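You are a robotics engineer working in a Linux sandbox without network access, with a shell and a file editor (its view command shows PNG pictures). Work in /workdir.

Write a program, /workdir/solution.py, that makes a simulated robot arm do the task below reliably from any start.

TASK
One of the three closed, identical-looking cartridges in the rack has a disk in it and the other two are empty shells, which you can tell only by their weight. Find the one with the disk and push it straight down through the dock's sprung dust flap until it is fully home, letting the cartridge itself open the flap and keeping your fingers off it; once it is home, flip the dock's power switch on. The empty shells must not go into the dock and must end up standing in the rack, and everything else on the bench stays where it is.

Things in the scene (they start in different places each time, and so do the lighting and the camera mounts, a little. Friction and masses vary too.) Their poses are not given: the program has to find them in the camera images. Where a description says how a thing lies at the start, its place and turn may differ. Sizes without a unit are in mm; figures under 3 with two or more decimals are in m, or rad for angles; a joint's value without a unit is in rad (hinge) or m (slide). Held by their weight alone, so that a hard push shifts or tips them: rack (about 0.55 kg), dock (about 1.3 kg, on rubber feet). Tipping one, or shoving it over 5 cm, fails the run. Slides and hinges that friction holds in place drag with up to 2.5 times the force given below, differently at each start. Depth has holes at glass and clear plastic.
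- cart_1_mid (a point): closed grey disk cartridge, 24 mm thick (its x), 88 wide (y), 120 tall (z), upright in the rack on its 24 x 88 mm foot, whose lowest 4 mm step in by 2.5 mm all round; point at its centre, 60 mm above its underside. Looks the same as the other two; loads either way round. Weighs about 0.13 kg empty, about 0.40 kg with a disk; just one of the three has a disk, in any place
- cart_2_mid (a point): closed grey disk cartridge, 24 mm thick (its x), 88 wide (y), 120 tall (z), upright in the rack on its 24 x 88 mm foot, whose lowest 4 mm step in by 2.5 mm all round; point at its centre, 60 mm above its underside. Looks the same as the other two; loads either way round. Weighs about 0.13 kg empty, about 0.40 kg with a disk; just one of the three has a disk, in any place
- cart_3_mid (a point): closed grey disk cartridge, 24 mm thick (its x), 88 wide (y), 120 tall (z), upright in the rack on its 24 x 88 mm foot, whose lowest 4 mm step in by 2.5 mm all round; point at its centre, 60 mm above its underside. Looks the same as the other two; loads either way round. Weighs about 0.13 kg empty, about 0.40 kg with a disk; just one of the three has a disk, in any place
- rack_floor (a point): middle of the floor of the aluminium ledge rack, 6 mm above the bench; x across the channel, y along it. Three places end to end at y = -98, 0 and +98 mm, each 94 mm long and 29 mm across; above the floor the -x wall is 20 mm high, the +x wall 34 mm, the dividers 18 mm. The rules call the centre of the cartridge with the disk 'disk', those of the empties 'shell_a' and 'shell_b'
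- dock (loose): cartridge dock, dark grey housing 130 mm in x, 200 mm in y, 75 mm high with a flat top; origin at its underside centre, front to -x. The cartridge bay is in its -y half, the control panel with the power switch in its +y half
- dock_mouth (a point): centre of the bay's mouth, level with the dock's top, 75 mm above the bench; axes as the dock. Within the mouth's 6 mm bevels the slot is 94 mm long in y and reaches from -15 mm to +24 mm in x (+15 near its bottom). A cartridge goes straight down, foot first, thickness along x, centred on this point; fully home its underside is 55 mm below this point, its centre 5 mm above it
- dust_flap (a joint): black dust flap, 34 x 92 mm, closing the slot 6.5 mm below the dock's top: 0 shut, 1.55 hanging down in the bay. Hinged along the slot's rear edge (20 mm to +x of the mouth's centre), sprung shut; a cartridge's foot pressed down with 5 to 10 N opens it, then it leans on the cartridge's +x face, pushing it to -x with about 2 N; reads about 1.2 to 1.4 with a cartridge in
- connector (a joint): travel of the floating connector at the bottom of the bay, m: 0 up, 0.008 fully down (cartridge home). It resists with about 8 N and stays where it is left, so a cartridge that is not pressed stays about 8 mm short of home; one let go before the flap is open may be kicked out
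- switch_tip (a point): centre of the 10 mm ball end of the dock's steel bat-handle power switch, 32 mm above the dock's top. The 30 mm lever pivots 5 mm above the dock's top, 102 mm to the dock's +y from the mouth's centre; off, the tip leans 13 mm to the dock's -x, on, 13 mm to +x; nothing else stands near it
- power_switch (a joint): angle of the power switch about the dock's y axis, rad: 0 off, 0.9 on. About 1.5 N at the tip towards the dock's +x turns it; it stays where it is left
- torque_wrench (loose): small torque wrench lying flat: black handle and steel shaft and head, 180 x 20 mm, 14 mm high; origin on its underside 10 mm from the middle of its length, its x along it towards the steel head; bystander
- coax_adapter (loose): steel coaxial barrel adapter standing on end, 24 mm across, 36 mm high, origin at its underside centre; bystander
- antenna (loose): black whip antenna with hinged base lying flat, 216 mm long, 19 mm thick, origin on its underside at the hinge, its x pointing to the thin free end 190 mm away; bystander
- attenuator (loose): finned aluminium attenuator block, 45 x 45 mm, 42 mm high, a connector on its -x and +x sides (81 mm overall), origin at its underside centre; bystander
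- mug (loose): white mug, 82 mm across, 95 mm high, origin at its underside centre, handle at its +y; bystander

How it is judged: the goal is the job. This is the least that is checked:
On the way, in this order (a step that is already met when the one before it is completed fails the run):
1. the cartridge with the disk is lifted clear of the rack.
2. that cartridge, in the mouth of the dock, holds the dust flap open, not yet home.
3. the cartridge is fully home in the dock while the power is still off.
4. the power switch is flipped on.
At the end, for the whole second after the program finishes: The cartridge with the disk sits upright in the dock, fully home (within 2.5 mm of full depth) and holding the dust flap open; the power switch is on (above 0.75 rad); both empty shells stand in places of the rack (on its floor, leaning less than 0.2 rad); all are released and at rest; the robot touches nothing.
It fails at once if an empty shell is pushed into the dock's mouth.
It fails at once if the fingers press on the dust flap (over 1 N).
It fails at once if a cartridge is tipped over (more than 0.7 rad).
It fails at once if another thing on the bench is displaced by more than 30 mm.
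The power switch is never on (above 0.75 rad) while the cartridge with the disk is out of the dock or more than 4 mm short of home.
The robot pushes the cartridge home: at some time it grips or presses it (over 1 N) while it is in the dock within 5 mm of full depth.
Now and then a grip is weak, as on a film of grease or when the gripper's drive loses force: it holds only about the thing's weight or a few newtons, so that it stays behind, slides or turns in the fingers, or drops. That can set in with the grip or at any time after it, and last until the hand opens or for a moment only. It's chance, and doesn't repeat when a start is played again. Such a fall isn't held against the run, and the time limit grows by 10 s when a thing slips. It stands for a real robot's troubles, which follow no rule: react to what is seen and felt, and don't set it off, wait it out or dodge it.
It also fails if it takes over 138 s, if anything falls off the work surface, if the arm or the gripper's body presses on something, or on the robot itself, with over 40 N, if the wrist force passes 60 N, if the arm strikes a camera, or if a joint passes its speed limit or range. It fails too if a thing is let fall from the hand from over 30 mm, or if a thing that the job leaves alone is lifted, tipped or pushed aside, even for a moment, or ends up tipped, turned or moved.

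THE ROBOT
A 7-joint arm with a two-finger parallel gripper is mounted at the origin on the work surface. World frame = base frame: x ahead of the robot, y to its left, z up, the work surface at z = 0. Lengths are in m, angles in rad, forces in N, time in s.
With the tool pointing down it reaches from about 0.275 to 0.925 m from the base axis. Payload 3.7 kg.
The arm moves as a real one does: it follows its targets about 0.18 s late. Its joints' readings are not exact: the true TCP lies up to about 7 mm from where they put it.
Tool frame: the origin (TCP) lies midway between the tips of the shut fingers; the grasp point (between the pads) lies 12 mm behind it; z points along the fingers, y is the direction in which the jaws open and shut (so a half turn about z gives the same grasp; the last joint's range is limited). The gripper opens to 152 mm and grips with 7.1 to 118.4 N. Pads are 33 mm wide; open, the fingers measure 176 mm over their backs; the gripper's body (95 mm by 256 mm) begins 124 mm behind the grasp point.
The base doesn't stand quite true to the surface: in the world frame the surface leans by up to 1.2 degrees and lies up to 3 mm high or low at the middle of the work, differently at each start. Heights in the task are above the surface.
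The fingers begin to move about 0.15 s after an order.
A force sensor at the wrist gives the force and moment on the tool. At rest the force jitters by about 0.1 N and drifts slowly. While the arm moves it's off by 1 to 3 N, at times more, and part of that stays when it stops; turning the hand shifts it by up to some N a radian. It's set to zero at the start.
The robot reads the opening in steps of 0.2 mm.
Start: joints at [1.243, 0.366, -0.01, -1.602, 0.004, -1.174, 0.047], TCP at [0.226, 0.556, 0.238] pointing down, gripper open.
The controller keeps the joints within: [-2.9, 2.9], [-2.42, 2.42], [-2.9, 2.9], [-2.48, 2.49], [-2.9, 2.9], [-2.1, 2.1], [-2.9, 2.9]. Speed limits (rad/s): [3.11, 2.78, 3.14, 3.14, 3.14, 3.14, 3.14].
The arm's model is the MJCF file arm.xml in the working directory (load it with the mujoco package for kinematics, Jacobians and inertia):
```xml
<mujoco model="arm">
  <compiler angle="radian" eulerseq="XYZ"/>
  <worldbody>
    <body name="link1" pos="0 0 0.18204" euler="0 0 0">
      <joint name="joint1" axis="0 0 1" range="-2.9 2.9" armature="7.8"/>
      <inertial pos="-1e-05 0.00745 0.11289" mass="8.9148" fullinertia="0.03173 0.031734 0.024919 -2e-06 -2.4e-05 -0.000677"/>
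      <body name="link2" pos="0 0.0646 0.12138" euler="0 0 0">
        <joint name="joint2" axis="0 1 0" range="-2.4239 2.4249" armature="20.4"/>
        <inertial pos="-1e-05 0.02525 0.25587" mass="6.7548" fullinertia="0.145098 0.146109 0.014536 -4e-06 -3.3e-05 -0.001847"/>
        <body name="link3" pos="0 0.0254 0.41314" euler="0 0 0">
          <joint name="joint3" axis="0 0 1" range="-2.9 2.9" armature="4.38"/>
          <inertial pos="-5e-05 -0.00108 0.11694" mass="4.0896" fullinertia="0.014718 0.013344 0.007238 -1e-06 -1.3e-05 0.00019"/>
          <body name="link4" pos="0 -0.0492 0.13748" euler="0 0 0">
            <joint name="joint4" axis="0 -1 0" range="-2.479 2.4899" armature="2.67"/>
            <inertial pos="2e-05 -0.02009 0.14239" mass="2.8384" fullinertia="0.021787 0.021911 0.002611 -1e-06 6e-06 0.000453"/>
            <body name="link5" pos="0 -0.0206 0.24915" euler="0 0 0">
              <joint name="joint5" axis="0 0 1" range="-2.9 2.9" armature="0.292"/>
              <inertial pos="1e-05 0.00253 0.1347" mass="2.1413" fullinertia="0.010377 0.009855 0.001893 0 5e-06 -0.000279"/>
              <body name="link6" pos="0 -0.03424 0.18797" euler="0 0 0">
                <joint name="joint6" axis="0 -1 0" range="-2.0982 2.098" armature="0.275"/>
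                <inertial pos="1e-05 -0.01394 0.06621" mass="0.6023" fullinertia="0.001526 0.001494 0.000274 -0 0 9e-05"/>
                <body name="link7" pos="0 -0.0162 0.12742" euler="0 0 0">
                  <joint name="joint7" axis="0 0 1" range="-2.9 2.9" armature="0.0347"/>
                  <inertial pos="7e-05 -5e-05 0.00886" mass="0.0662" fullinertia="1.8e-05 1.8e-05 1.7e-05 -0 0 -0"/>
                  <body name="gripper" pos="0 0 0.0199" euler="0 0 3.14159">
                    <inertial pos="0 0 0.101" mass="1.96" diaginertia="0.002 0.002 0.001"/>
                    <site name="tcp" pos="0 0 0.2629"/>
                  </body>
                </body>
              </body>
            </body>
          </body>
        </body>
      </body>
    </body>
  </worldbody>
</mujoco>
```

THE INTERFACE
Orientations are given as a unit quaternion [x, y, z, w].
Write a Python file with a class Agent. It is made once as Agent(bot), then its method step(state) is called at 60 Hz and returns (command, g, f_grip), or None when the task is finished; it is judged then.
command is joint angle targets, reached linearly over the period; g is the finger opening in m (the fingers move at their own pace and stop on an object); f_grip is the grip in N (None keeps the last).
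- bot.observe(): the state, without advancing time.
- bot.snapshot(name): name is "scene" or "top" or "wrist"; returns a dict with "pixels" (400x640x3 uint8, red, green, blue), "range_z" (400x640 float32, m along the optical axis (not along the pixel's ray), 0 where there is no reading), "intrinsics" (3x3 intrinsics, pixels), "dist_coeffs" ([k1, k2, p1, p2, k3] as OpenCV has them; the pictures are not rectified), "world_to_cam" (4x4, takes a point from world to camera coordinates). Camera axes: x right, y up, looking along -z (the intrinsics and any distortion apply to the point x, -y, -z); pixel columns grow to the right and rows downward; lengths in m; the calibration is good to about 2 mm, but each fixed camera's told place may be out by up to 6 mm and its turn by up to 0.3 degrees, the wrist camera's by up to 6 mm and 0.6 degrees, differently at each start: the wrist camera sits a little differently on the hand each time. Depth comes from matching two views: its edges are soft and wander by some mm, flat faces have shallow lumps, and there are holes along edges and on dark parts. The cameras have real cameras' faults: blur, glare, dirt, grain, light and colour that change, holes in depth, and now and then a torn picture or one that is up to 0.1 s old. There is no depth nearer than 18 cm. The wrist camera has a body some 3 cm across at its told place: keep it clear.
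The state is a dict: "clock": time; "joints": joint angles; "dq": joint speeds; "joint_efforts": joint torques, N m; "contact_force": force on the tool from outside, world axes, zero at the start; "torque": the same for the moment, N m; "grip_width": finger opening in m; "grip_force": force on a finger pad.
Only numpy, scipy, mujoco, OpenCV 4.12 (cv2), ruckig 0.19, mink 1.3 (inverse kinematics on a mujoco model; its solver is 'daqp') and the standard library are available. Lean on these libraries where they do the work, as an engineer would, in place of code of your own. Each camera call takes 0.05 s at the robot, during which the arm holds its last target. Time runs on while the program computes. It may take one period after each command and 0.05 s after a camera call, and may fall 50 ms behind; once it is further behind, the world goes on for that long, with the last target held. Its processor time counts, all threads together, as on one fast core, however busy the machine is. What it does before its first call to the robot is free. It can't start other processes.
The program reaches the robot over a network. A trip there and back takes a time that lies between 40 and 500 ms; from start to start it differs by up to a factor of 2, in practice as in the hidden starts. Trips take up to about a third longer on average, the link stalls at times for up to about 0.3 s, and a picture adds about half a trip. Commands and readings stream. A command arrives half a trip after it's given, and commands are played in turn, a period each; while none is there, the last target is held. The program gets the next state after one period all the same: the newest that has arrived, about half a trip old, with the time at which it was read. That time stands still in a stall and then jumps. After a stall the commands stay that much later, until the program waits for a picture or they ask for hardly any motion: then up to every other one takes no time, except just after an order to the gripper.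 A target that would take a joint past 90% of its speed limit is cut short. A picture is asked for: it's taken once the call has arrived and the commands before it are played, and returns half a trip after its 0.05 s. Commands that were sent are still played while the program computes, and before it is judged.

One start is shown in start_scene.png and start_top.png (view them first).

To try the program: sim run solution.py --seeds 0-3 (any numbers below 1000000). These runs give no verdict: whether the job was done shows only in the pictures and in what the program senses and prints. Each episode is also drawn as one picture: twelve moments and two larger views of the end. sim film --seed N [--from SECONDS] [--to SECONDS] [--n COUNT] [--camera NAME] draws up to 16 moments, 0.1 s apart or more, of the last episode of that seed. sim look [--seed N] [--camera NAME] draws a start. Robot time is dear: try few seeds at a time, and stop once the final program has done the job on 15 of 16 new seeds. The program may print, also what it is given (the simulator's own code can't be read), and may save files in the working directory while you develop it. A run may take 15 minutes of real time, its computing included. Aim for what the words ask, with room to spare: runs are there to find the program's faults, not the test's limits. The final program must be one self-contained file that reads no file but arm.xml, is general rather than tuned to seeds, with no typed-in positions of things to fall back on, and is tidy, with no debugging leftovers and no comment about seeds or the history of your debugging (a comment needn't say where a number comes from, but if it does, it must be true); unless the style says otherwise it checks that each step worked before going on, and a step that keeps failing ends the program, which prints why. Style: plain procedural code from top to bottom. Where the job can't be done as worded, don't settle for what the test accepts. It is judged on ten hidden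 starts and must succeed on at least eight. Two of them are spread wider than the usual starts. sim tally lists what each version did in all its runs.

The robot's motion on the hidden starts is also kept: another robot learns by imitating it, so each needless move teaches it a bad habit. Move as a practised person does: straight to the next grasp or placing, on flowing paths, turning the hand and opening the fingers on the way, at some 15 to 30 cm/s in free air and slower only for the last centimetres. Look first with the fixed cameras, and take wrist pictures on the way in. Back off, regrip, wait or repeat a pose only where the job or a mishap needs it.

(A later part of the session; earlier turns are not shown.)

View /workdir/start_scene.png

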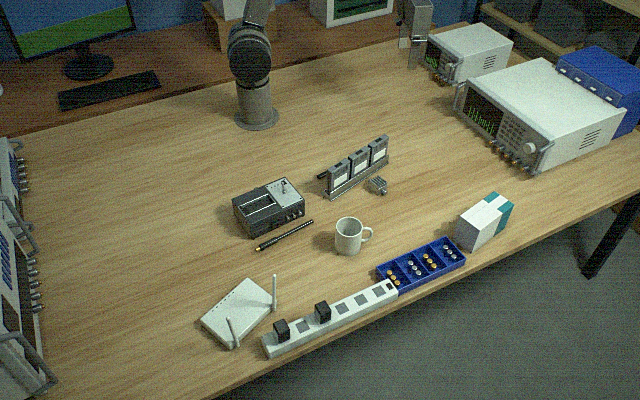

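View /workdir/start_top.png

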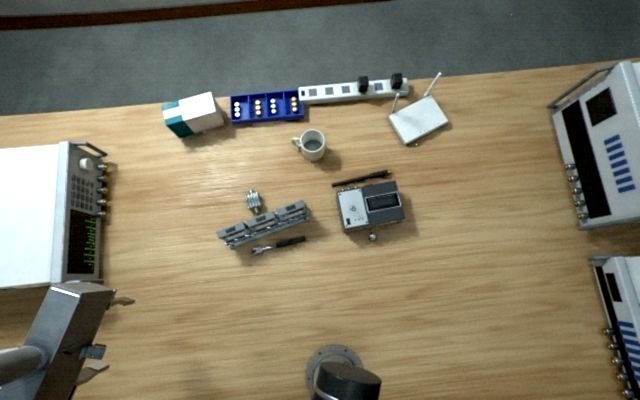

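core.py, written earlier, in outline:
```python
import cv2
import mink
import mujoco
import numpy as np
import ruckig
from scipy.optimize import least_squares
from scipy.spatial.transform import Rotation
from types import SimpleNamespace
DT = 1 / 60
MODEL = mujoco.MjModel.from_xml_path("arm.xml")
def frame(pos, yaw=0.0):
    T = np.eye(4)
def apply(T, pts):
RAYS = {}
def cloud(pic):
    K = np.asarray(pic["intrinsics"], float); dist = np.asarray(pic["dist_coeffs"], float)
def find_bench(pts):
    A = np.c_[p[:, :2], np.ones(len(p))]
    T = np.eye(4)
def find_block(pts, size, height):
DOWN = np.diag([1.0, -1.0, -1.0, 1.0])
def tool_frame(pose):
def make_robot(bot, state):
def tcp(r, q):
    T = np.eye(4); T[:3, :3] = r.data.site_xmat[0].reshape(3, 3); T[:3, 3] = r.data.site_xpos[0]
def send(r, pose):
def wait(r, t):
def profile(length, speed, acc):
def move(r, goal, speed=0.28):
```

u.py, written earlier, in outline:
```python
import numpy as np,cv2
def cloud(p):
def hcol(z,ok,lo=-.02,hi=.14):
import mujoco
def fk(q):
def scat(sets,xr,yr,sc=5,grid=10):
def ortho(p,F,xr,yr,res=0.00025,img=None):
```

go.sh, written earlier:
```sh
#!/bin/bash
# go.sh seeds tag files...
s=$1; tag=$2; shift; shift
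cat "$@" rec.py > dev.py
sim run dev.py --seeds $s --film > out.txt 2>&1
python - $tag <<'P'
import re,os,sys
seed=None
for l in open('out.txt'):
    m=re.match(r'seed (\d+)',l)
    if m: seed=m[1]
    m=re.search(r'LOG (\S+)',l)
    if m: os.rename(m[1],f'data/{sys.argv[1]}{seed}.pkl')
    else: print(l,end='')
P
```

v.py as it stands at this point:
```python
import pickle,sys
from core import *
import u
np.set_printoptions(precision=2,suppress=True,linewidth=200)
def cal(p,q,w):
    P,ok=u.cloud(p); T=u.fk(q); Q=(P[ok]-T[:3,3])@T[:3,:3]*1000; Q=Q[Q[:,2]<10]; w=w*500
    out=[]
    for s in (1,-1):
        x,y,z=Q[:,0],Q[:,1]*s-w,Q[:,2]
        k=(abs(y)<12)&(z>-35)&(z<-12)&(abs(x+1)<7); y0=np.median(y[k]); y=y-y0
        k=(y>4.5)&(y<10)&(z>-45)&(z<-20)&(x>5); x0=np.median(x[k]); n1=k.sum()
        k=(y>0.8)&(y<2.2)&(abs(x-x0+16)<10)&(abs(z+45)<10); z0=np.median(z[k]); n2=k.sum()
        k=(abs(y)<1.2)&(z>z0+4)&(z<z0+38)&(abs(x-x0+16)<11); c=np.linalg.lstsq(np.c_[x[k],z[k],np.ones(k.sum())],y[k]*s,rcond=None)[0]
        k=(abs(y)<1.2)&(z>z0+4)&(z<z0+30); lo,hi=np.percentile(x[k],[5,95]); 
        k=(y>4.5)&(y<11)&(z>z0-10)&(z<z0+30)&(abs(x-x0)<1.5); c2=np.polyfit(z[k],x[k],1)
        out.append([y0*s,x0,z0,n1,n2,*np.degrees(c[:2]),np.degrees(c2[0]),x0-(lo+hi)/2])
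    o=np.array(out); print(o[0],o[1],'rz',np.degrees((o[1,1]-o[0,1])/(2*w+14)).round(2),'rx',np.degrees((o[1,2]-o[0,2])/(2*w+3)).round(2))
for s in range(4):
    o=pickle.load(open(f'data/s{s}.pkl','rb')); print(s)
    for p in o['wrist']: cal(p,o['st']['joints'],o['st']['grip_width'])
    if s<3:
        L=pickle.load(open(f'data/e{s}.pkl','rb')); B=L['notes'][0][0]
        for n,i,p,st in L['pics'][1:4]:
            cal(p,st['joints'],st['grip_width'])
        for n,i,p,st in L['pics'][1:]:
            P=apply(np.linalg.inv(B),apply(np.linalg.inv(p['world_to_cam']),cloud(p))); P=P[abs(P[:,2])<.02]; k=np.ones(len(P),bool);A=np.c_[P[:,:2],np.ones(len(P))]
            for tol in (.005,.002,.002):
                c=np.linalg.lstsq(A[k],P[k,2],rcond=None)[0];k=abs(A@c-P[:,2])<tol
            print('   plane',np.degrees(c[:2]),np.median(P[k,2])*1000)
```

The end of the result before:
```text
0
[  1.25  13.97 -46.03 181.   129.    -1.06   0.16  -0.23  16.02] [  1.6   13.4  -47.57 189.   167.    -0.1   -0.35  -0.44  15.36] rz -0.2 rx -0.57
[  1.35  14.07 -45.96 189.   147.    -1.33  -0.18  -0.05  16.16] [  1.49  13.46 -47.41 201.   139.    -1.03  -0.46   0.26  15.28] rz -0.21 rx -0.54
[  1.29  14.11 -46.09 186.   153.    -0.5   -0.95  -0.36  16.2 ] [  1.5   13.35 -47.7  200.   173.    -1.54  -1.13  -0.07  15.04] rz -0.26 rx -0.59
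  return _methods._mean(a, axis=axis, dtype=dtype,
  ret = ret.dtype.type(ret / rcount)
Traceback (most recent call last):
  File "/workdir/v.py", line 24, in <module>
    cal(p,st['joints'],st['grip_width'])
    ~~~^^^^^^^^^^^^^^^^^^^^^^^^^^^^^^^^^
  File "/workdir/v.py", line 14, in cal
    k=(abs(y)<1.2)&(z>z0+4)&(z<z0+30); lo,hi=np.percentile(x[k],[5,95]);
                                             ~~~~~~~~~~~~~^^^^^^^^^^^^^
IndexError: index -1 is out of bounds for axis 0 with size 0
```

```bash
cd /workdir; sed -i "s/L\['pics'\]\[1:4\]/L['pics'][1:2]/" v.py; python v.py
```

```text
0
[  1.25  13.97 -46.03 181.   129.    -1.06   0.16  -0.23  16.02] [  1.6   13.4  -47.57 189.   167.    -0.1   -0.35  -0.44  15.36] rz -0.2 rx -0.57
[  1.35  14.07 -45.96 189.   147.    -1.33  -0.18  -0.05  16.16] [  1.49  13.46 -47.41 201.   139.    -1.03  -0.46   0.26  15.28] rz -0.21 rx -0.54
[  1.29  14.11 -46.09 186.   153.    -0.5   -0.95  -0.36  16.2 ] [  1.5   13.35 -47.7  200.   173.    -1.54  -1.13  -0.07  15.04] rz -0.26 rx -0.59
   plane [-0.71 -0.32] -5.795481962563014
   plane [-0.75 -0.05] -5.019867539173131
   plane [-0.82 -0.1 ] -5.071166847727263
   plane [-0.81 -0.05] -4.705199564024307
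   plane [-0.68 -0.06] -4.410527444739434
   plane [-0.66 -0.04] -4.284974281468716
   plane [-0.69 -0.07] -4.496206212987167
1
[ -4.58  15.15 -46.39 139.   119.    -0.93   0.08   0.56  15.78] [ -3.78  14.38 -46.98 206.   125.    -0.78  -0.14  -0.05  15.28] rz -0.26 rx -0.22
[ -4.41  15.23 -46.42 142.   118.    -0.17   0.4    0.27  16.03] [ -3.55  14.43 -46.88 195.   104.     0.53   0.3    0.08  15.38] rz -0.28 rx -0.17
[ -4.62  15.33 -46.33 158.    88.    -0.12   0.15   1.69  15.77] [ -3.72  14.37 -46.91 210.    96.    -0.48   0.15   0.38  15.31] rz -0.33 rx -0.21
   plane [-0.32 -0.68] -4.358905533908632
   plane [-0.28 -0.35] -0.10266532572239961
   plane [-0.28 -0.36] -0.15072044022954814
   plane [-0.26 -0.31] 0.05920509080147452
   plane [-0.38 -0.47] -0.9598926328673271
   plane [-0.38 -0.43] -0.3689697069326212
   plane [-0.38 -0.48] -0.8432048538850305
2
[  1.02  12.33 -43.82 180.   137.     0.26   0.92   0.17  15.86] [  1.07  12.51 -43.28 200.   132.    -0.93   0.27   0.51  14.99] rz 0.06 rx 0.2
[  1.07  12.3  -43.91 190.   143.    -0.09   0.33   1.    15.97] [  0.98  12.77 -43.51 202.   164.    -1.49   0.5    0.12  15.29] rz 0.16 rx 0.15
[  1.01  12.61 -43.89 184.   138.     0.61   0.43   0.94  16.1 ] [  1.    12.77 -43.3  201.   163.    -1.21   0.41   0.45  14.95] rz 0.06 rx 0.22
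   plane [-0.15 -0.43] -9.388994497480084
   plane [-0.24 -0.13] -10.35583181698597
   plane [-0.26 -0.14] -9.91224354218384
   plane [-0.25 -0.09] -9.371322608113704
   plane [-0.13  0.13] -8.995008447679242
   plane [-0.11  0.15] -8.995726925731852
   plane [-0.13  0.11] -8.49150113833467
3
[ -0.34  17.1  -47.66 174.   130.     0.5    0.02  -0.35  15.44] [  0.42  17.06 -48.46 189.   146.    -0.22  -0.07   0.08  15.16] rz -0.01 rx -0.29
[ -0.25  17.04 -47.66 166.   149.    -0.3    0.29   0.2   15.69] [  0.23  17.03 -48.48 191.   147.     0.44   0.05  -0.5   15.01] rz -0.0 rx -0.3
```

```bash
cd /workdir; cat > core.py <<'E'
from collections import deque
from types import SimpleNamespace

import cv2
import mink
import mujoco
import numpy as np
import ruckig
from scipy.optimize import least_squares
from scipy.spatial.transform import Rotation

cv2.setNumThreads(1)
inv = np.linalg.inv
MODEL = mujoco.MjModel.from_xml_path("arm.xml")
DT = 1 / 60

# Sizes of the things, m.
CART_THICK, CART_WIDE, CART_TALL = 0.024, 0.088, 0.120
RACK_TOP = 0.126            # top of a cartridge standing in the rack
RACK_PITCH = 0.098
DOCK_SIZE, DOCK_TOP = (0.130, 0.200), 0.075
MOUTH_Y = -0.042            # the mouth's centre from the dock's centre
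HOME_DEPTH = 0.055
SWITCH_Y, SWITCH_THROW, BALL_Z, BALL_RADIUS = 0.102, 0.013, 0.032, 0.005
PAD_CORNER = (0.016, -0.0455)   # tool x and z of the pads' upper corner on the camera's side


class Failed(Exception):
    """A step did not work and cannot be tried again."""


def frame(pos, yaw=0.0):
    T = np.eye(4)
    T[:2, :2] = [[np.cos(yaw), -np.sin(yaw)], [np.sin(yaw), np.cos(yaw)]]
    T[:3, 3] = pos
    return T


def apply(T, pts):
    return np.asarray(pts) @ T[:3, :3].T + T[:3, 3]


def yaw_of(T):
    return np.arctan2(T[1, 0], T[0, 0])


def wrap(angle):
    return (angle + np.pi) % (2 * np.pi) - np.pi


def within(pts, centre, half):
    return pts[(abs(pts - centre) < half).all(1)]


# ---------------------------------------------------------------- pictures

RAYS = {}


def make_view(pic, cam):
    """Grey picture and point cloud of a snapshot whose camera stands at `cam`."""
    K, dist = np.asarray(pic["intrinsics"], float), np.asarray(pic["dist_coeffs"], float)
    depth = pic["range_z"]
    key = K.tobytes()
    if key not in RAYS:
        x, y = cv2.initInverseRectificationMap(K, dist, None, np.eye(3), depth.shape[::-1], cv2.CV_32FC1)
        RAYS[key] = np.dstack([x, -y, -np.ones_like(x)])
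    grey = cv2.cvtColor(pic["pixels"], cv2.COLOR_RGB2GRAY).astype(np.float32)
    pts = apply(cam, (RAYS[key] * depth[..., None])[depth > 0])
    return SimpleNamespace(grey=grey, pts=pts, cam=cam, K=K, dist=dist)


def grey_at(view, pts):
    """Brightness at an (n, m, 3) array of points."""
    p = apply(inv(view.cam), pts)
    n = p[..., :2] / p[..., 2:] * [-1, 1]
    r2 = (n * n).sum(-1, keepdims=True)
    n *= 1 + r2 * (view.dist[0] + r2 * (view.dist[1] + r2 * view.dist[4]))
    uv = (n * view.K.diagonal()[:2] + view.K[:2, 2]).astype(np.float32)
    return cv2.remap(view.grey, uv, None, cv2.INTER_LINEAR, borderMode=cv2.BORDER_REPLICATE)


def find_bench(pts):
    """Frame of the work surface in the world: z along its normal."""
    reach = np.hypot(pts[:, 0], pts[:, 1])
    p = pts[(reach > 0.25) & (reach < 0.85) & (pts[:, 0] > 0.15) & (abs(pts[:, 2]) < 0.04)][::5]
    if len(p) < 500:
        return None
    A = np.c_[p[:, :2], np.ones(len(p))]
    keep = np.ones(len(p), bool)
    for tolerance in (0.015, 0.008, 0.005, 0.005):
        c = np.linalg.lstsq(A[keep], p[keep, 2], rcond=None)[0]
        keep = abs(A @ c - p[:, 2]) < tolerance
    T = frame([0, 0, c[2]])
    T[:3, :3] = Rotation.align_vectors([[-c[0], -c[1], 1]], [[0, 0, 1]])[0].as_matrix()
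    return T


def find_block(pts, size, height):
    """Frame on the free-standing flat top of this size and height, or None."""
    cell, corner, shape = 0.006, np.array([0.1, -0.75]), (150, 250)
    ij = np.floor((pts[:, :2] - corner) / cell).astype(int)
    ok = ((ij >= 0) & (ij < shape)).all(1)
    top = np.full(shape, -1.0)
    np.maximum.at(top, tuple(ij[ok].T), pts[ok, 2])
    level = (abs(top - height) < 0.013).astype(np.uint8)
    level = cv2.morphologyEx(level, cv2.MORPH_CLOSE, np.ones((3, 3)))
    level = cv2.morphologyEx(level, cv2.MORPH_OPEN, np.ones((max(2, int(size[0] / cell / 3)),) * 2))
    best, best_error = None, 0.05
    for outline in cv2.findContours(level, cv2.RETR_EXTERNAL, cv2.CHAIN_APPROX_SIMPLE)[0]:
        (j, i), (a, b), angle = cv2.minAreaRect(outline)
        error = abs(np.sort([a + 1, b + 1]) * cell - size).sum()
        if error < best_error:
            yaw = wrap(-2 * np.radians(angle if a > b else angle + 90)) / 2
            best, best_error = frame([*(corner + (np.array([i, j]) + 0.5) * cell), height], yaw), error
    if best is None:
        return None
    p = within(apply(inv(best), pts), 0, [size[0] / 2 + 0.015, size[1] / 2 + 0.02, 0.01])
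    return best @ frame([*np.percentile(p[:, :2], [2, 98], axis=0).mean(0), 0])


def rectangle(x0, x1, y0, y1, bright, step):
    """Rows of (x, y, direction in which it gets brighter) along a rectangle's sides."""
    xs, ys = (np.linspace(a + 0.002, b - 0.002, max(3, int((b - a) / step))) for a, b in ((x0, x1), (y0, y1)))
    s = 1 if bright else -1
    return np.array([(x, y, n, 0) for x, n in ((x0, s), (x1, -s)) for y in ys]
                    + [(x, y, 0, n) for y, n in ((y0, s), (y1, -s)) for x in xs])


LABEL = rectangle(-0.007, 0.007, -0.015, 0.015, False, 0.003)      # on a cartridge's top
LABEL_ROW = np.vstack([LABEL + [0, k * RACK_PITCH, 0, 0] for k in (-1, 0, 1)])
PANEL = rectangle(-0.060, 0.060, 0.0615, 0.1385, True, 0.005)      # from the mouth's centre
RIM = np.vstack([rectangle(-0.0245, 0.0275, -0.0565, 0.0565, True, 0.005),
                 rectangle(-0.021, 0.024, -0.053, 0.053, False, 0.005)])


def search_edges(view, guess, edges, reach, turns):
    """Shift and turn `guess` in its plane to where the picture shows these edges best."""
    cell = 0.001
    n = int(reach / cell)
    margin = reach + 0.004 + np.hypot(*edges[:, :2].T).max() * max(np.abs(turns))
    low, high = edges[:, :2].min(0) - margin, edges[:, :2].max(0) + margin
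    x, y = np.mgrid[low[0]:high[0]:cell, low[1]:high[1]:cell]
    patch = grey_at(view, apply(guess, np.dstack([x, y, 0 * x])))
    gx, gy = np.gradient(cv2.GaussianBlur(np.log(patch + 8), (0, 0), 1.0))
    norm = np.sqrt(gx ** 2 + gy ** 2 + 0.04 ** 2)
    gx, gy = gx / norm, gy / norm
    best, best_score = guess, -np.inf
    for turn in turns:
        cells = np.round((edges[:, :2] @ frame(0, turn)[:2, :2].T - low) / cell).astype(int)
        score = sum((nx + ny) * (gx if nx else gy)[i - n:i + n + 1, j - n:j + n + 1]
                    for (i, j), (nx, ny) in zip(cells, edges[:, 2:]))
        if score.max() > best_score:
            shift = (np.array(np.unravel_index(score.argmax(), score.shape)) - n) * cell
            best, best_score = guess @ frame([*shift, 0], turn), score.max()
    return best


def refine_edges(view, guess, edges):
    """Sub-pixel fit of the edges; returns the frame and the share of them that the picture confirms."""
    s = np.arange(-12, 13) * 0.00025
    at, normal = edges[:, :2], edges[:, 2:]
    along = normal[:, ::-1]
    A = np.c_[normal, normal[:, 1] * at[:, 0] - normal[:, 0] * at[:, 1]]
    for _ in range(2):
        grey = 0
        for side in (-0.001, 0, 0.001):
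            xy = (at + side * along)[:, None] + s[:, None] * normal[:, None]
            grey = grey + grey_at(view, apply(guess, np.dstack([xy, 0 * xy[..., 0]]))) / 3
        rise = grey[:, 4:] - grey[:, :-4]
        weight = np.maximum(rise - 0.6 * rise.max(1, keepdims=True), 1e-9)
        offset = weight @ s[2:-2] / weight.sum(1)
        seen = rise.max(1) > 1.0 + 0.04 * grey.mean(1)
        if seen.sum() < 8:
            return guess, 0.0
        fit = least_squares(lambda d: (A @ d - offset * 1000)[seen], np.zeros(3), jac=lambda d: A[seen],
                            loss="cauchy", f_scale=0.5, x_scale=[1, 1, 30])
        guess = guess @ frame([*fit.x[:2] / 1000, 0], fit.x[2] / 1000)
    good = np.zeros(len(edges), bool)
    good[seen] = abs(fit.fun) < 0.9
    return guess, min(good[normal[:, 0] != 0].mean(), good[normal[:, 1] != 0].mean())


def level_with(view, guess, centre, half):
    """Move `guess` along its z onto the flat face seen in a box, or None if there is none."""
    z = within(apply(inv(guess), view.pts), centre, half)[:, 2]
    if len(z) < 60:
        return None
    counts, bins = np.histogram(z, np.arange(-half[2], half[2] + 0.002, 0.002))
    peak = bins[counts.argmax()] + 0.001
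    return guess @ frame([0, 0, np.median(z[abs(z - peak) < 0.003])])


def hand_eye_fix(pts, width):
    """Motion that puts the finger pads, as seen in the tool frame, where they really are, or None."""
    pts = within(pts, [0, 0, -0.035], [0.03, 0.11, 0.03])
    corners = []
    for side in (1, -1):
        p = pts * [1, side, 1]
        face = within(p, [0, width / 2, -0.024], [0.007, 0.014, 0.011])
        if len(face) < 30:
            return None
        y = np.median(face[:, 1])
        flank = within(p, [0.017, y + 0.007, -0.034], [0.012, 0.003, 0.014])
        if len(flank) < 15:
            return None
        x = np.median(flank[:, 0])
        step = within(p, [x - 0.016, y + 0.0015, PAD_CORNER[1]], [0.012, 0.0007, 0.010])
        if len(step) < 15:
            return None
        corners.append([x, side * y, np.median(step[:, 2])])
    span = np.subtract(*corners)
    if abs(span - [0, width, 0]).max() > 0.003:
        return None
    fix = np.eye(4)
    fix[:3, :3] = Rotation.align_vectors([[0, 1, 0]], [span])[0].as_matrix()
    fix[:3, 3] = [PAD_CORNER[0], 0, PAD_CORNER[1]] - apply(fix, np.mean(corners, 0))
    return fix


def find_cartridges(view, row):
    """Frames on the tops of the three cartridges in the rack, or None."""
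    row = level_with(view, row, 0, [0.025, 0.14, 0.025])
    if row is None:
        return None
    row, share = refine_edges(view, search_edges(view, row, LABEL_ROW, 0.025, np.arange(-4, 5) * 0.015), LABEL_ROW)
    print('row', share)
    if share < 0.5:
        return None
    tops = []
    for k in (-1, 0, 1):
        place = row @ frame([0, k * RACK_PITCH, 0])
        level = level_with(view, place, 0, [0.009, 0.035, 0.006])
        top = place if level is None else level
        label, share = refine_edges(view, search_edges(view, top, LABEL, 0.004, [0]), LABEL)
        print('  label', share, apply(inv(place), label[:3, 3]) * 1000)
        tops.append(frame((label if share > 0.6 else top)[:3, 3], yaw_of(row)))
    return tops


def find_mouth(view, mouth):
    """Frame of the dock's mouth from its control panel and the bay's rim, or None."""
    mouth = level_with(view, mouth, [0, 0.07, 0], [0.05, 0.05, 0.025])
    if mouth is None:
        return None
    mouth, share = refine_edges(view, search_edges(view, mouth, PANEL, 0.025, np.arange(-4, 5) * 0.02), PANEL)
    print('panel', share)
    return mouth if share > 0.4 else None


# ---------------------------------------------------------------- motion
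# A pose is (x, y, z, yaw, pitch) of the TCP in the bench's frame; pitch turns about the jaws' axis.

def tool_frame(pose):
    T = frame(pose[:3])
    T[:3, :3] = Rotation.from_euler("ZYX", [pose[3], pose[4], np.pi]).as_matrix()
    return T


def make_robot(bot, state):
    r = SimpleNamespace(bot=bot, state=state, q=np.array(state["joints"]), width=state["grip_width"], grip=GRIP,
                        bench=np.eye(4), eye_fix=None, forces=deque(maxlen=12), data=mujoco.MjData(MODEL))
    r.ik = mink.Configuration(MODEL, r.q)
    r.tasks = [mink.FrameTask("tcp", "site", 1.0, 0.5), mink.PostureTask(MODEL, [0, 0, 0.01, 0, 0, 0, 0])]
    r.tasks[1].set_target(np.zeros(7))
    r.limits = [mink.ConfigurationLimit(MODEL, min_distance_from_limits=0.04)]
    return r


def hand(r):
    """The tool frame as the joints last reported it."""
    r.data.qpos[:] = r.state["joints"]
    mujoco.mj_kinematics(MODEL, r.data)
    T = frame(r.data.site_xpos[0])
    T[:3, :3] = r.data.site_xmat[0].reshape(3, 3)
    return inv(r.bench) @ T


def send(r, pose):
    """Command one period and take in the next state."""
    r.pose = np.array(pose)
    r.tasks[0].set_target(mink.SE3.from_matrix(r.bench @ tool_frame(pose)))
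    for _ in range(2):
        r.ik.integrate_inplace(mink.solve_ik(r.ik, r.tasks, DT, "daqp", 1e-6, limits=r.limits), DT)
    change = r.ik.q - r.q
    r.q = r.q + change / max(1.0, abs(change).max() / (2.0 * DT))
    state = yield r.q.copy(), r.width, r.grip
    if state["clock"] > r.state["clock"]:
        r.forces.append(state["contact_force"])
    r.state = state


def wait(r, seconds):
    for _ in range(round(seconds / DT)):
        yield from send(r, r.pose)


def progress(length, speed, acceleration=0.9):
    """Share of a rest-to-rest move that is done after each period."""
    task = ruckig.InputParameter(1)
    task.target_position = [length]
    task.max_velocity, task.max_acceleration, task.max_jerk = [speed], [acceleration], [6 * acceleration]
    curve = ruckig.Trajectory(1)
    ruckig.Ruckig(1).calculate(task, curve)
    times = np.minimum(np.arange(DT, curve.duration + DT, DT), curve.duration)
    return np.array([curve.at_time(t)[0][0] for t in times]) / length


def path(start, legs):
    """Poses along legs of (goal, speed, blend); the next leg sets in `blend` before the goal."""
    parts, begin, previous = [], 0, start
    for goal, speed, blend in legs:
        change = goal - previous
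        length = max(np.linalg.norm(change[:3]), 0.2 * abs(change[3:]).max(), 1e-5)
        share = progress(length, speed)
        parts.append((begin, share, change))
        begin += np.searchsorted(share, 1 - blend / length)
        previous = goal
    steps = np.arange(max(b + len(share) for b, share, _ in parts))
    return start + sum(np.outer(np.interp(steps - b, np.arange(len(share)), share, left=0), change)
                       for b, share, change in parts)


def move(r, *legs):
    for pose in path(r.pose, legs):
        yield from send(r, pose)


def pose_at(T, offset):
    """Hand pointing down at `offset` in T, jaws along its x, camera on its +y side."""
    return np.r_[apply(T, offset), yaw_of(T) + np.pi / 2, 0]


def look(r):
    """Wrist picture, once the arm has caught up with its commands."""
    yield from wait(r, 0.4)
    pic = r.bot.snapshot("wrist")
    r.state = r.bot.observe()
    cam = inv(pic["world_to_cam"] @ r.bench)
    if r.eye_fix is None:
        mount = inv(hand(r)) @ cam
        fix = hand_eye_fix(make_view(pic, mount).pts, r.state["grip_width"])
        r.eye_fix = inv(mount) @ fix @ mount
    return make_view(pic, cam @ r.eye_fix)

GRIP = 25.0
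E
cat > v.py <<'E'
import pickle,sys,time
from core import *
import u
np.set_printoptions(precision=2,suppress=True,linewidth=200)
def pr(T): return None if T is None else (T[:3,3]*1000,np.degrees(yaw_of(T)).round(2))
for s in range(4):
    o=pickle.load(open(f'data/s{s}.pkl','rb')); print('seed',s)
    for k in ('top','scene'):
        p=o[k][0];t=time.process_time(); v=make_view(p,inv(p['world_to_cam'])); B=find_bench(v.pts); Q=apply(inv(B),v.pts)
        print(k,pr(find_block(Q,(.024,.284),.126)),pr(find_block(Q,(.13,.2),.075)),time.process_time()-t)
    if s<3:
        L=pickle.load(open(f'data/e{s}.pkl','rb')); B,R,D=L['notes'][0]
        n,i,p,st=L['pics'][1]; mount=inv(p['world_to_cam']@u.fk(st['joints']))
        fix=hand_eye_fix(make_view(p,mount).pts,st['grip_width']); E=inv(mount)@fix@mount
        for j in (2,3,5,6,7):
            p=L['pics'][j][2];t=time.process_time(); v=make_view(p,inv(p['world_to_cam']@B)@E)
            if j<4: print([pr(T) for T in find_cartridges(v,R)],time.process_time()-t)
            else:
                M=find_mouth(v,D@frame([0,MOUTH_Y,0])); print(pr(M),time.process_time()-t)
                if M is not None:
                    M2,sh=refine_edges(v,M,RIM); print('    rim',pr(inv(M)@M2),sh)
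E
python v.py
```

```text
seed 0
top (array([614.54, 130.64, 126.  ]), np.float64(-15.26)) (array([ 534.71, -248.49,   75.  ]), np.float64(7.43)) 0.4829724070000001
scene (array([610.43, 132.5 , 126.  ]), np.float64(-17.35)) (array([ 531.8 , -248.88,   75.  ]), np.float64(5.19)) 0.5000337839999998
row 1.0
  label 1.0 [ 0.07 -0.17  0.73]
  label 1.0 [-0.11  0.09  0.33]
  label 1.0 [ 0.04  0.23 -0.25]
[(array([583.8 ,  37.02, 120.08]), np.float64(-15.48)), (array([609.85, 131.76, 119.68]), np.float64(-15.48)), (array([636.2, 226.3, 119.1]), np.float64(-15.48))] 0.31502146100000017
row 0.8666666666666667
  label 0.6 [0.06 0.11 0.66]
  label 1.0 [-0.03  0.08  0.43]
  label 1.0 [ 0.01  0.24 -0.17]
[(array([583.03,  37.15, 120.24]), np.float64(-15.54)), (array([609.28, 131.65, 120.01]), np.float64(-15.54)), (array([635.63, 226.21, 119.41]), np.float64(-15.54))] 0.34015992500000003
panel 1.0
(array([ 536.03, -291.43,   70.17]), np.float64(7.34)) 0.1567143230000001
    rim (array([ 0.18, -0.35,  0.  ]), np.float64(-0.14)) 0.7105263157894737
panel 0.5
(array([ 536.38, -291.47,   69.93]), np.float64(7.52)) 0.17017585000000013
    rim (array([ 0.17, -0.24,  0.  ]), np.float64(-0.19)) 0.6052631578947368
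panel 0.5
(array([ 535.56, -291.53,   70.41]), np.float64(7.39)) 0.153246357
    rim (array([ 0.35, -0.13,  0.  ]), np.float64(0.17)) 0.631578947368421
seed 1
top (array([ 595.8 , -126.24,  126.  ]), np.float64(14.04)) (array([472.25, 154.81,  75.  ]), np.float64(-4.97)) 0.4424157699999993
scene (array([ 607.69, -139.66,  126.  ]), np.float64(15.64)) (array([482.91, 143.75,  75.  ]), np.float64(0.0)) 0.45834318100000004
row 1.0
  label 1.0 [0.08 0.39 0.74]
  label 1.0 [-0.14  0.08  0.51]
  label 1.0 [ 0.08  0.04 -0.07]
[(array([ 624.67, -231.15,  125.16]), np.float64(14.38)), (array([ 600.2 , -136.57,  124.93]), np.float64(14.38)), (array([576.07, -41.62, 124.35]), np.float64(14.38))] 0.34980386600000024
row 0.6666666666666666
  label 0.0 [ 1. -3.  0.]
  label 1.0 [0.01 0.15 0.46]
  label 1.0 [-0.    0.01 -0.09]
[(array([ 623.68, -231.38,  124.53]), np.float64(14.3)), (array([ 599.44, -136.27,  124.99]), np.float64(14.3)), (array([575.26, -41.45, 124.44]), np.float64(14.3))] 0.31838766600000046
panel 0.5
(array([470.84, 103.89,  73.33]), np.float64(-2.97)) 0.17415566500000068
    rim (array([1.01, 0.05, 0.  ]), np.float64(0.11)) 1.0
panel 0.43333333333333335
(array([472.27, 104.42,  73.41]), np.float64(-3.21)) 0.1631419679999997
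    rim (array([-0.41, -0.35,  0.  ]), np.float64(0.3)) 1.0
panel 0.5
(array([471.87, 103.72,  73.48]), np.float64(-3.01)) 0.1702335469999996
    rim (array([-0.4 , -0.05,  0.  ]), np.float64(0.1)) 1.0
seed 2
top (array([579.37, 177.3 , 126.  ]), np.float64(-13.24)) (array([ 464.09, -272.28,   75.  ]), np.float64(-14.04)) 0.3576705010000003
scene (array([579.77, 182.77, 126.  ]), np.float64(-12.8)) (array([ 464.8 , -267.53,   75.  ]), np.float64(-14.04)) 0.389200314
row 0.9166666666666666
  label 1.0 [ 0.03 -0.44  0.64]
  label 1.0 [-0.03  0.09  0.22]
  label 1.0 [ 0.01  0.38 -0.07]
[(array([550.33,  80.94, 118.69]), np.float64(-13.15)), (array([572.69, 176.9 , 118.26]), np.float64(-13.15)), (array([595.08, 272.61, 117.97]), np.float64(-13.15))] 0.3781972190000005
row 0.7083333333333334
  label 0.5 [0.07 2.34 0.54]
  label 1.0 [-0.05 -0.17  0.33]
  label 1.0 [ 0.03  0.3  -0.03]
[(array([549.78,  81.05, 119.09]), np.float64(-13.2)), (array([572.08, 176.31, 118.88]), np.float64(-13.2)), (array([594.65, 272.16, 118.52]), np.float64(-13.2))] 0.34457170800000014
panel 1.0
(array([ 447.48, -312.35,   69.2 ]), np.float64(-14.39)) 0.1905473390000001
    rim (array([0.17, 0.15, 0.  ]), np.float64(-0.01)) 1.0
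panel 0.43333333333333335
(array([ 448.05, -311.88,   69.2 ]), np.float64(-14.37)) 0.15795019399999966
    rim (array([ 0.02, -0.13,  0.  ]), np.float64(0.03)) 1.0
panel 1.0
(array([ 446.63, -312.14,   69.68]), np.float64(-14.39)) 0.16176044500000053
    rim (array([ 0.55, -0.03,  0.  ]), np.float64(0.03)) 1.0
seed 3
top (array([ 522.79, -300.  ,  126.  ]), np.float64(0.0)) (array([555.71, 248.08,  75.  ]), np.float64(-10.78)) 0.6082777559999997
scene (array([ 531.9 , -302.81,  126.  ]), np.float64(0.0)) (array([562.62, 246.71,  75.  ]), np.float64(-8.75)) 0.34489469300000053
```

```bash
cd /workdir; cat > v.py <<'E'
import pickle,sys,time
from core import *
import core,u,io,contextlib
np.set_printoptions(precision=2,suppress=True,linewidth=200)
def offs(view,guess,edges):
    s = np.arange(-12, 13) * 0.00025
    at, normal = edges[:, :2], edges[:, 2:]
    xy = at[:, None] + s[:, None] * normal[:, None]
    grey=grey_at(view, apply(guess, np.dstack([xy, 0 * xy[..., 0]])))
    rise = grey[:, 4:] - grey[:, :-4]
    weight = np.maximum(rise - 0.6 * rise.max(1, keepdims=True), 1e-9)
    offset = weight @ s[2:-2] / weight.sum(1)
    c=np.where(normal[:,0]!=0,at[:,0],at[:,1]); pos=c+offset*normal.sum(1)
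    return np.array([np.median(pos[c==k])*1000 for k in dict.fromkeys(c)])
for s in range(3):
        L=pickle.load(open(f'data/e{s}.pkl','rb')); B,R,D=L['notes'][0]
        n,i,p,st=L['pics'][1]; mount=inv(p['world_to_cam']@u.fk(st['joints']))
        fix=hand_eye_fix(make_view(p,mount).pts,st['grip_width']); E=inv(mount)@fix@mount
        for j in (5,7):
            p=L['pics'][j][2]; v=make_view(p,inv(p['world_to_cam']@B)@E)
            M=find_mouth(v,D@frame([0,MOUTH_Y,0])); M2,sh=refine_edges(v,M,RIM)
            print(offs(v,M2,PANEL),offs(v,M2,RIM),offs(v,M2,rectangle(-.065,.065,-.058,.142,False,.005)))
E
python v.py
```

```text
panel 1.0
[-60.21  59.35  61.65 139.09] [-24.89  28.23 -56.67  57.37 -20.25  23.62 -51.37  52.33] [-64.95  65.37 -58.36 141.61]
panel 0.5
[-59.88  59.74  61.65 138.5 ] [-25.11  27.92 -56.66  57.38 -20.63  23.44 -51.44  52.54] [-64.86  65.1  -58.08 142.  ]
panel 0.5
[-59.22  59.02  61.73 138.11] [-24.17  27.29 -56.15  55.93 -21.13  24.05 -52.9   52.9 ] [-64.71  65.75 -58.24 141.62]
panel 0.5
[-59.26  58.9   61.91 138.17] [-24.22  27.24 -55.91  55.99 -21.18  24.14 -53.07  53.04] [-64.88  65.56 -58.2  141.62]
panel 1.0
[-59.83  59.13  61.46 138.23] [-24.37  27.45 -56.47  56.38 -21.08  24.06 -52.57  52.7 ] [-65.38  64.76 -58.94 141.51]
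panel 1.0
[-59.74  59.15  61.66 138.42] [-24.35  27.39 -56.44  56.44 -21.16  24.15 -52.66  52.6 ] [-65.37  64.76 -58.73 140.25]
```

```bash
cd /workdir; sed -i 's/PANEL = rectangle(-0.060, 0.060, 0.0615, 0.1385,/PANEL = rectangle(-0.0593, 0.0593, 0.0617, 0.1383,/' core.py; cat > exp2.py <<'E'

def note(r,s,*a): LOG['notes'].append((s,len(LOG['steps']),a)); print('%.1f'%r.state['clock'],s,*a)
np.set_printoptions(precision=4,suppress=True)
def settle(r):
    t0=r.state['clock']
    while True:
        yield from wait(r,DT)
        if np.linalg.norm(hand(r)[:3,3]-r.pose[:3])<0.0015 and abs(r.state['dq']).max()<0.01: break
        if r.state['clock']>t0+1.5: break
    yield from wait(r,0.2)
    return np.mean(r.forces,0)
def job(bot,state):
    r=make_robot(bot,state)
    p=bot.snapshot('top'); v=make_view(p,inv(p['world_to_cam']))
    r.bench=find_bench(v.pts); Q=apply(inv(r.bench),v.pts)
    R=find_block(Q,(.024,.284),.126); D=find_block(Q,(.13,.2),.075)@frame([0,MOUTH_Y,0])
    LOG['bench']=r.bench
    T=hand(r); r.pose=np.r_[T[:3,3],yaw_of(T),0]
    yield from move(r,(pose_at(R,[0,-.01,.095]),.3,0))
    v=yield from look(r); LOG['eye']=r.eye_fix
    tops=find_cartridges(v,R); LOG['tops']=tops
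    r.width=0.05
    first=True
    for k in (1,0,2):
        T=tops[k]
        if first: yield from move(r,(pose_at(T,[0,0,0.03]),.25,.03),(pose_at(T,[0,0,-.043]),.15,0))
        else: yield from move(r,(pose_at(T,[0,0,-.043]),.2,0))
        first=False
        f0=yield from settle(r)
        r.width=0.0; note(r,'close')
        yield from wait(r,0.5)
        yield from move(r,(pose_at(T,[0,0,-.035]),.05,0))
        f1=yield from settle(r)
        note(r,'weigh',f1-f0,r.state['grip_width'],r.state['grip_force'])
        if f0[2]-f1[2]>2.6: break
        yield from move(r,(pose_at(T,[0,0,-.043]),.05,0))
        yield from wait(r,0.2)
        r.width=0.05; note(r,'open')
        yield from wait(r,0.4)
    v=yield from look(r)
    up=r.pose.copy(); up[2]=.126+.02+.077
    over=pose_at(D,[0,0,.077+.025]); hi=over.copy(); hi[2]=up[2]
    yield from move(r,(up,.25,.01),(hi,.3,.03),(over,.2,0))
    v=yield from look(r)
    M=find_mouth(v,D); LOG['mouth']=M; note(r,'mouth',apply(inv(D),M[:3,3]))
    f2=yield from settle(r); note(r,'w',f2-f0)
    yield from move(r,(pose_at(M,[0,0,.077+.008]),.1,0.004),(pose_at(M,[0,0,.077-.045]),.03,0.002),(pose_at(M,[0,0,.077-.055]),.008,0))
    f=yield from settle(r); note(r,'home',f-f0,hand(r)[2,3]-M[2,3])
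    for i in range(4):
        if f[2]-f0[2]>30: break
        yield from move(r,(r.pose-[0,0,.001,0,0],.02,0)); yield from wait(r,.5)
        f=yield from settle(r); note(r,'home',f-f0,hand(r)[2,3]-M[2,3])
    v=yield from look(r)
    yield from move(r,(pose_at(M,[0,0,.024]),.05,0))
    r.width=0.05
    yield from wait(r,.3)
    v=yield from look(r)
    yield from move(r,(pose_at(M,[0,SWITCH_Y,.024]),.2,0))
    yield from move(r,(pose_at(M,[.025+.008,SWITCH_Y,.024]),.02,0))
    f=yield from settle(r); note(r,'switch',f-f0)
    yield from move(r,(pose_at(M,[.02,SWITCH_Y,.03]),.1,0.005),(pose_at(M,[.013,SWITCH_Y,.12]),.2,0))
    v=yield from look(r)

class Agent:
    def __init__(s,bot): s.bot=bot; s.g=None
    def step(s,st):
        try:
            if s.g is None:
                s.g=job(s.bot,st); return next(s.g)
            return s.g.send(st)
        except StopIteration: return None
E
cat > pl.py <<'E'
import pickle,sys,numpy as np,cv2,u
ims=[]
L=pickle.load(open(f'data/{sys.argv[1]}.pkl','rb')); S=L['steps'][:-1]
if len(sys.argv)>2: S=[x for x in S if float(sys.argv[2])<=x[0]['clock']<=float(sys.argv[3])]
t=np.array([a['clock'] for a,c in S]); F=np.array([a['contact_force'] for a,c in S]);M=np.array([a['torque'] for a,c in S])
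P=np.array([u.fk(a['joints'])[:3,3] for a,c in S]); C=np.array([u.fk(c[0])[:3,3] for a,c in S])
ims+= [u.plot(t,F,title='F',H=380),u.plot(t,M,title='M',H=180),u.plot(t,np.c_[P[:,2],C[:,2]]*1000,title='z'),u.plot(t,np.clip((P-C)*1000,-5,5),title='err mm'),
 u.plot(t,np.array([[min(60,a['grip_width']*1000),a['grip_force'],min(60,c[1]*1000)] for a,c in S]),title='grip')]
cv2.imwrite('pics/a.png',np.vstack(ims))
W=[p['pixels'][...,::-1] for n,i,p,st in L['pics'] if n=='wrist']; D=[u.hcol(p['range_z'],p['range_z']>0,.18,.42) for n,i,p,st in L['pics'] if n=='wrist']
cv2.imwrite('pics/b.png',np.vstack([np.hstack([w[:,160:480] for w in X[-7:]]) for X in (W,D)]))
E
./go.sh 0-1 f core.py exp2.py; python pl.py f0
```

View /workdir/pics/a.png

View /workdir/pics/b.png

```text
seed 0: ran (48.56 s, 0.28 s of it while the program computed)
  peaks (forces smoothed over 0.04 s; joint_speed as a share of its limit): {'wrist_N': 26.65, 'joint_speed': 0.24}
  printed:
    row 1.0
      label 1.0 [ 0.0062 -0.0189  0.649 ]
      label 1.0 [0.0022 0.1009 0.272 ]
      label 1.0 [-0.0022  0.2649 -0.3168]
    6.8 close
    8.9 weigh [ 0.1609 -0.084  -1.3581] 0.02392 24.925000369548798
    9.4 open
    11.8 close
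    13.9 weigh [-0.1797 -0.1412 -1.1851] 0.02392 24.941235780715942
    14.5 open
    17.3 close
    19.3 weigh [-0.0596  0.2119 -4.6011] 0.02392 24.85139697790146
    panel 1.0
    25.0 mouth [-0.0045 -0.0005 -0.0051]
    25.2 w [-0.4681  0.2832 -4.638 ]
    29.8 home [-2.7517  1.6636  7.4116] 0.02305893610549581
    32.2 home [-3.9093  2.3209  7.2242] 0.02303328819478817
    33.3 home [-2.7197  1.9815  7.8509] 0.021046958567191437
    35.5 home [-3.9471  2.6231  7.2523] 0.021025398115579047
    38.0 home [-3.1356  2.8073 26.1646] 0.020413448930227243
    44.7 switch [-5.3895 -1.4701 -1.8228]
seed 1: ran (41.96 s, 0.28 s of it while the program computed)
  peaks (forces smoothed over 0.04 s; joint_speed as a share of its limit): {'wrist_N': 17.07, 'joint_speed': 0.32}
  printed:
    row 1.0
      label 1.0 [0.0216 0.3421 0.7997]
      label 1.0 [-0.0081  0.1235  0.293 ]
      label 1.0 [ 0.0008  0.0292 -0.2645]
    6.8 close
    9.2 weigh [-0.4982 -0.1202 -2.3335] 0.02392 25.002441108226776
    9.8 open
    11.9 close
    13.8 weigh [ 0.1235  0.2372 -1.4116] 0.02392 24.844641387462616
    14.4 open
    17.0 close
    19.0 weigh [ 0.1608 -0.0154 -1.4774] 0.02392 24.936027824878693
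    19.5 open
    panel 1.0
    24.2 mouth [ 0.0035 -0.0096 -0.0022]
    24.3 w [ 0.1429 -0.0711 -0.2103]
    28.6 home [ 0.3358 -0.2335  0.0104] 0.022004866686982275
    29.6 home [0.1149 0.0307 0.0337] 0.020642890853236187
    30.5 home [ 0.1357  0.2302 -0.0578] 0.020636253458897955
    31.4 home [-0.0241  0.2436  0.1536] 0.018822080253682136
    32.3 home [-0.094  -0.0466  0.0328] 0.018486847296793174
    38.4 switch [-3.1718  1.158  -1.5492]
seed 0 drawn, picture: /workdir/pics/film_9_0.png
seed 1 drawn, picture: /workdir/pics/film_9_1.png
2 run
```

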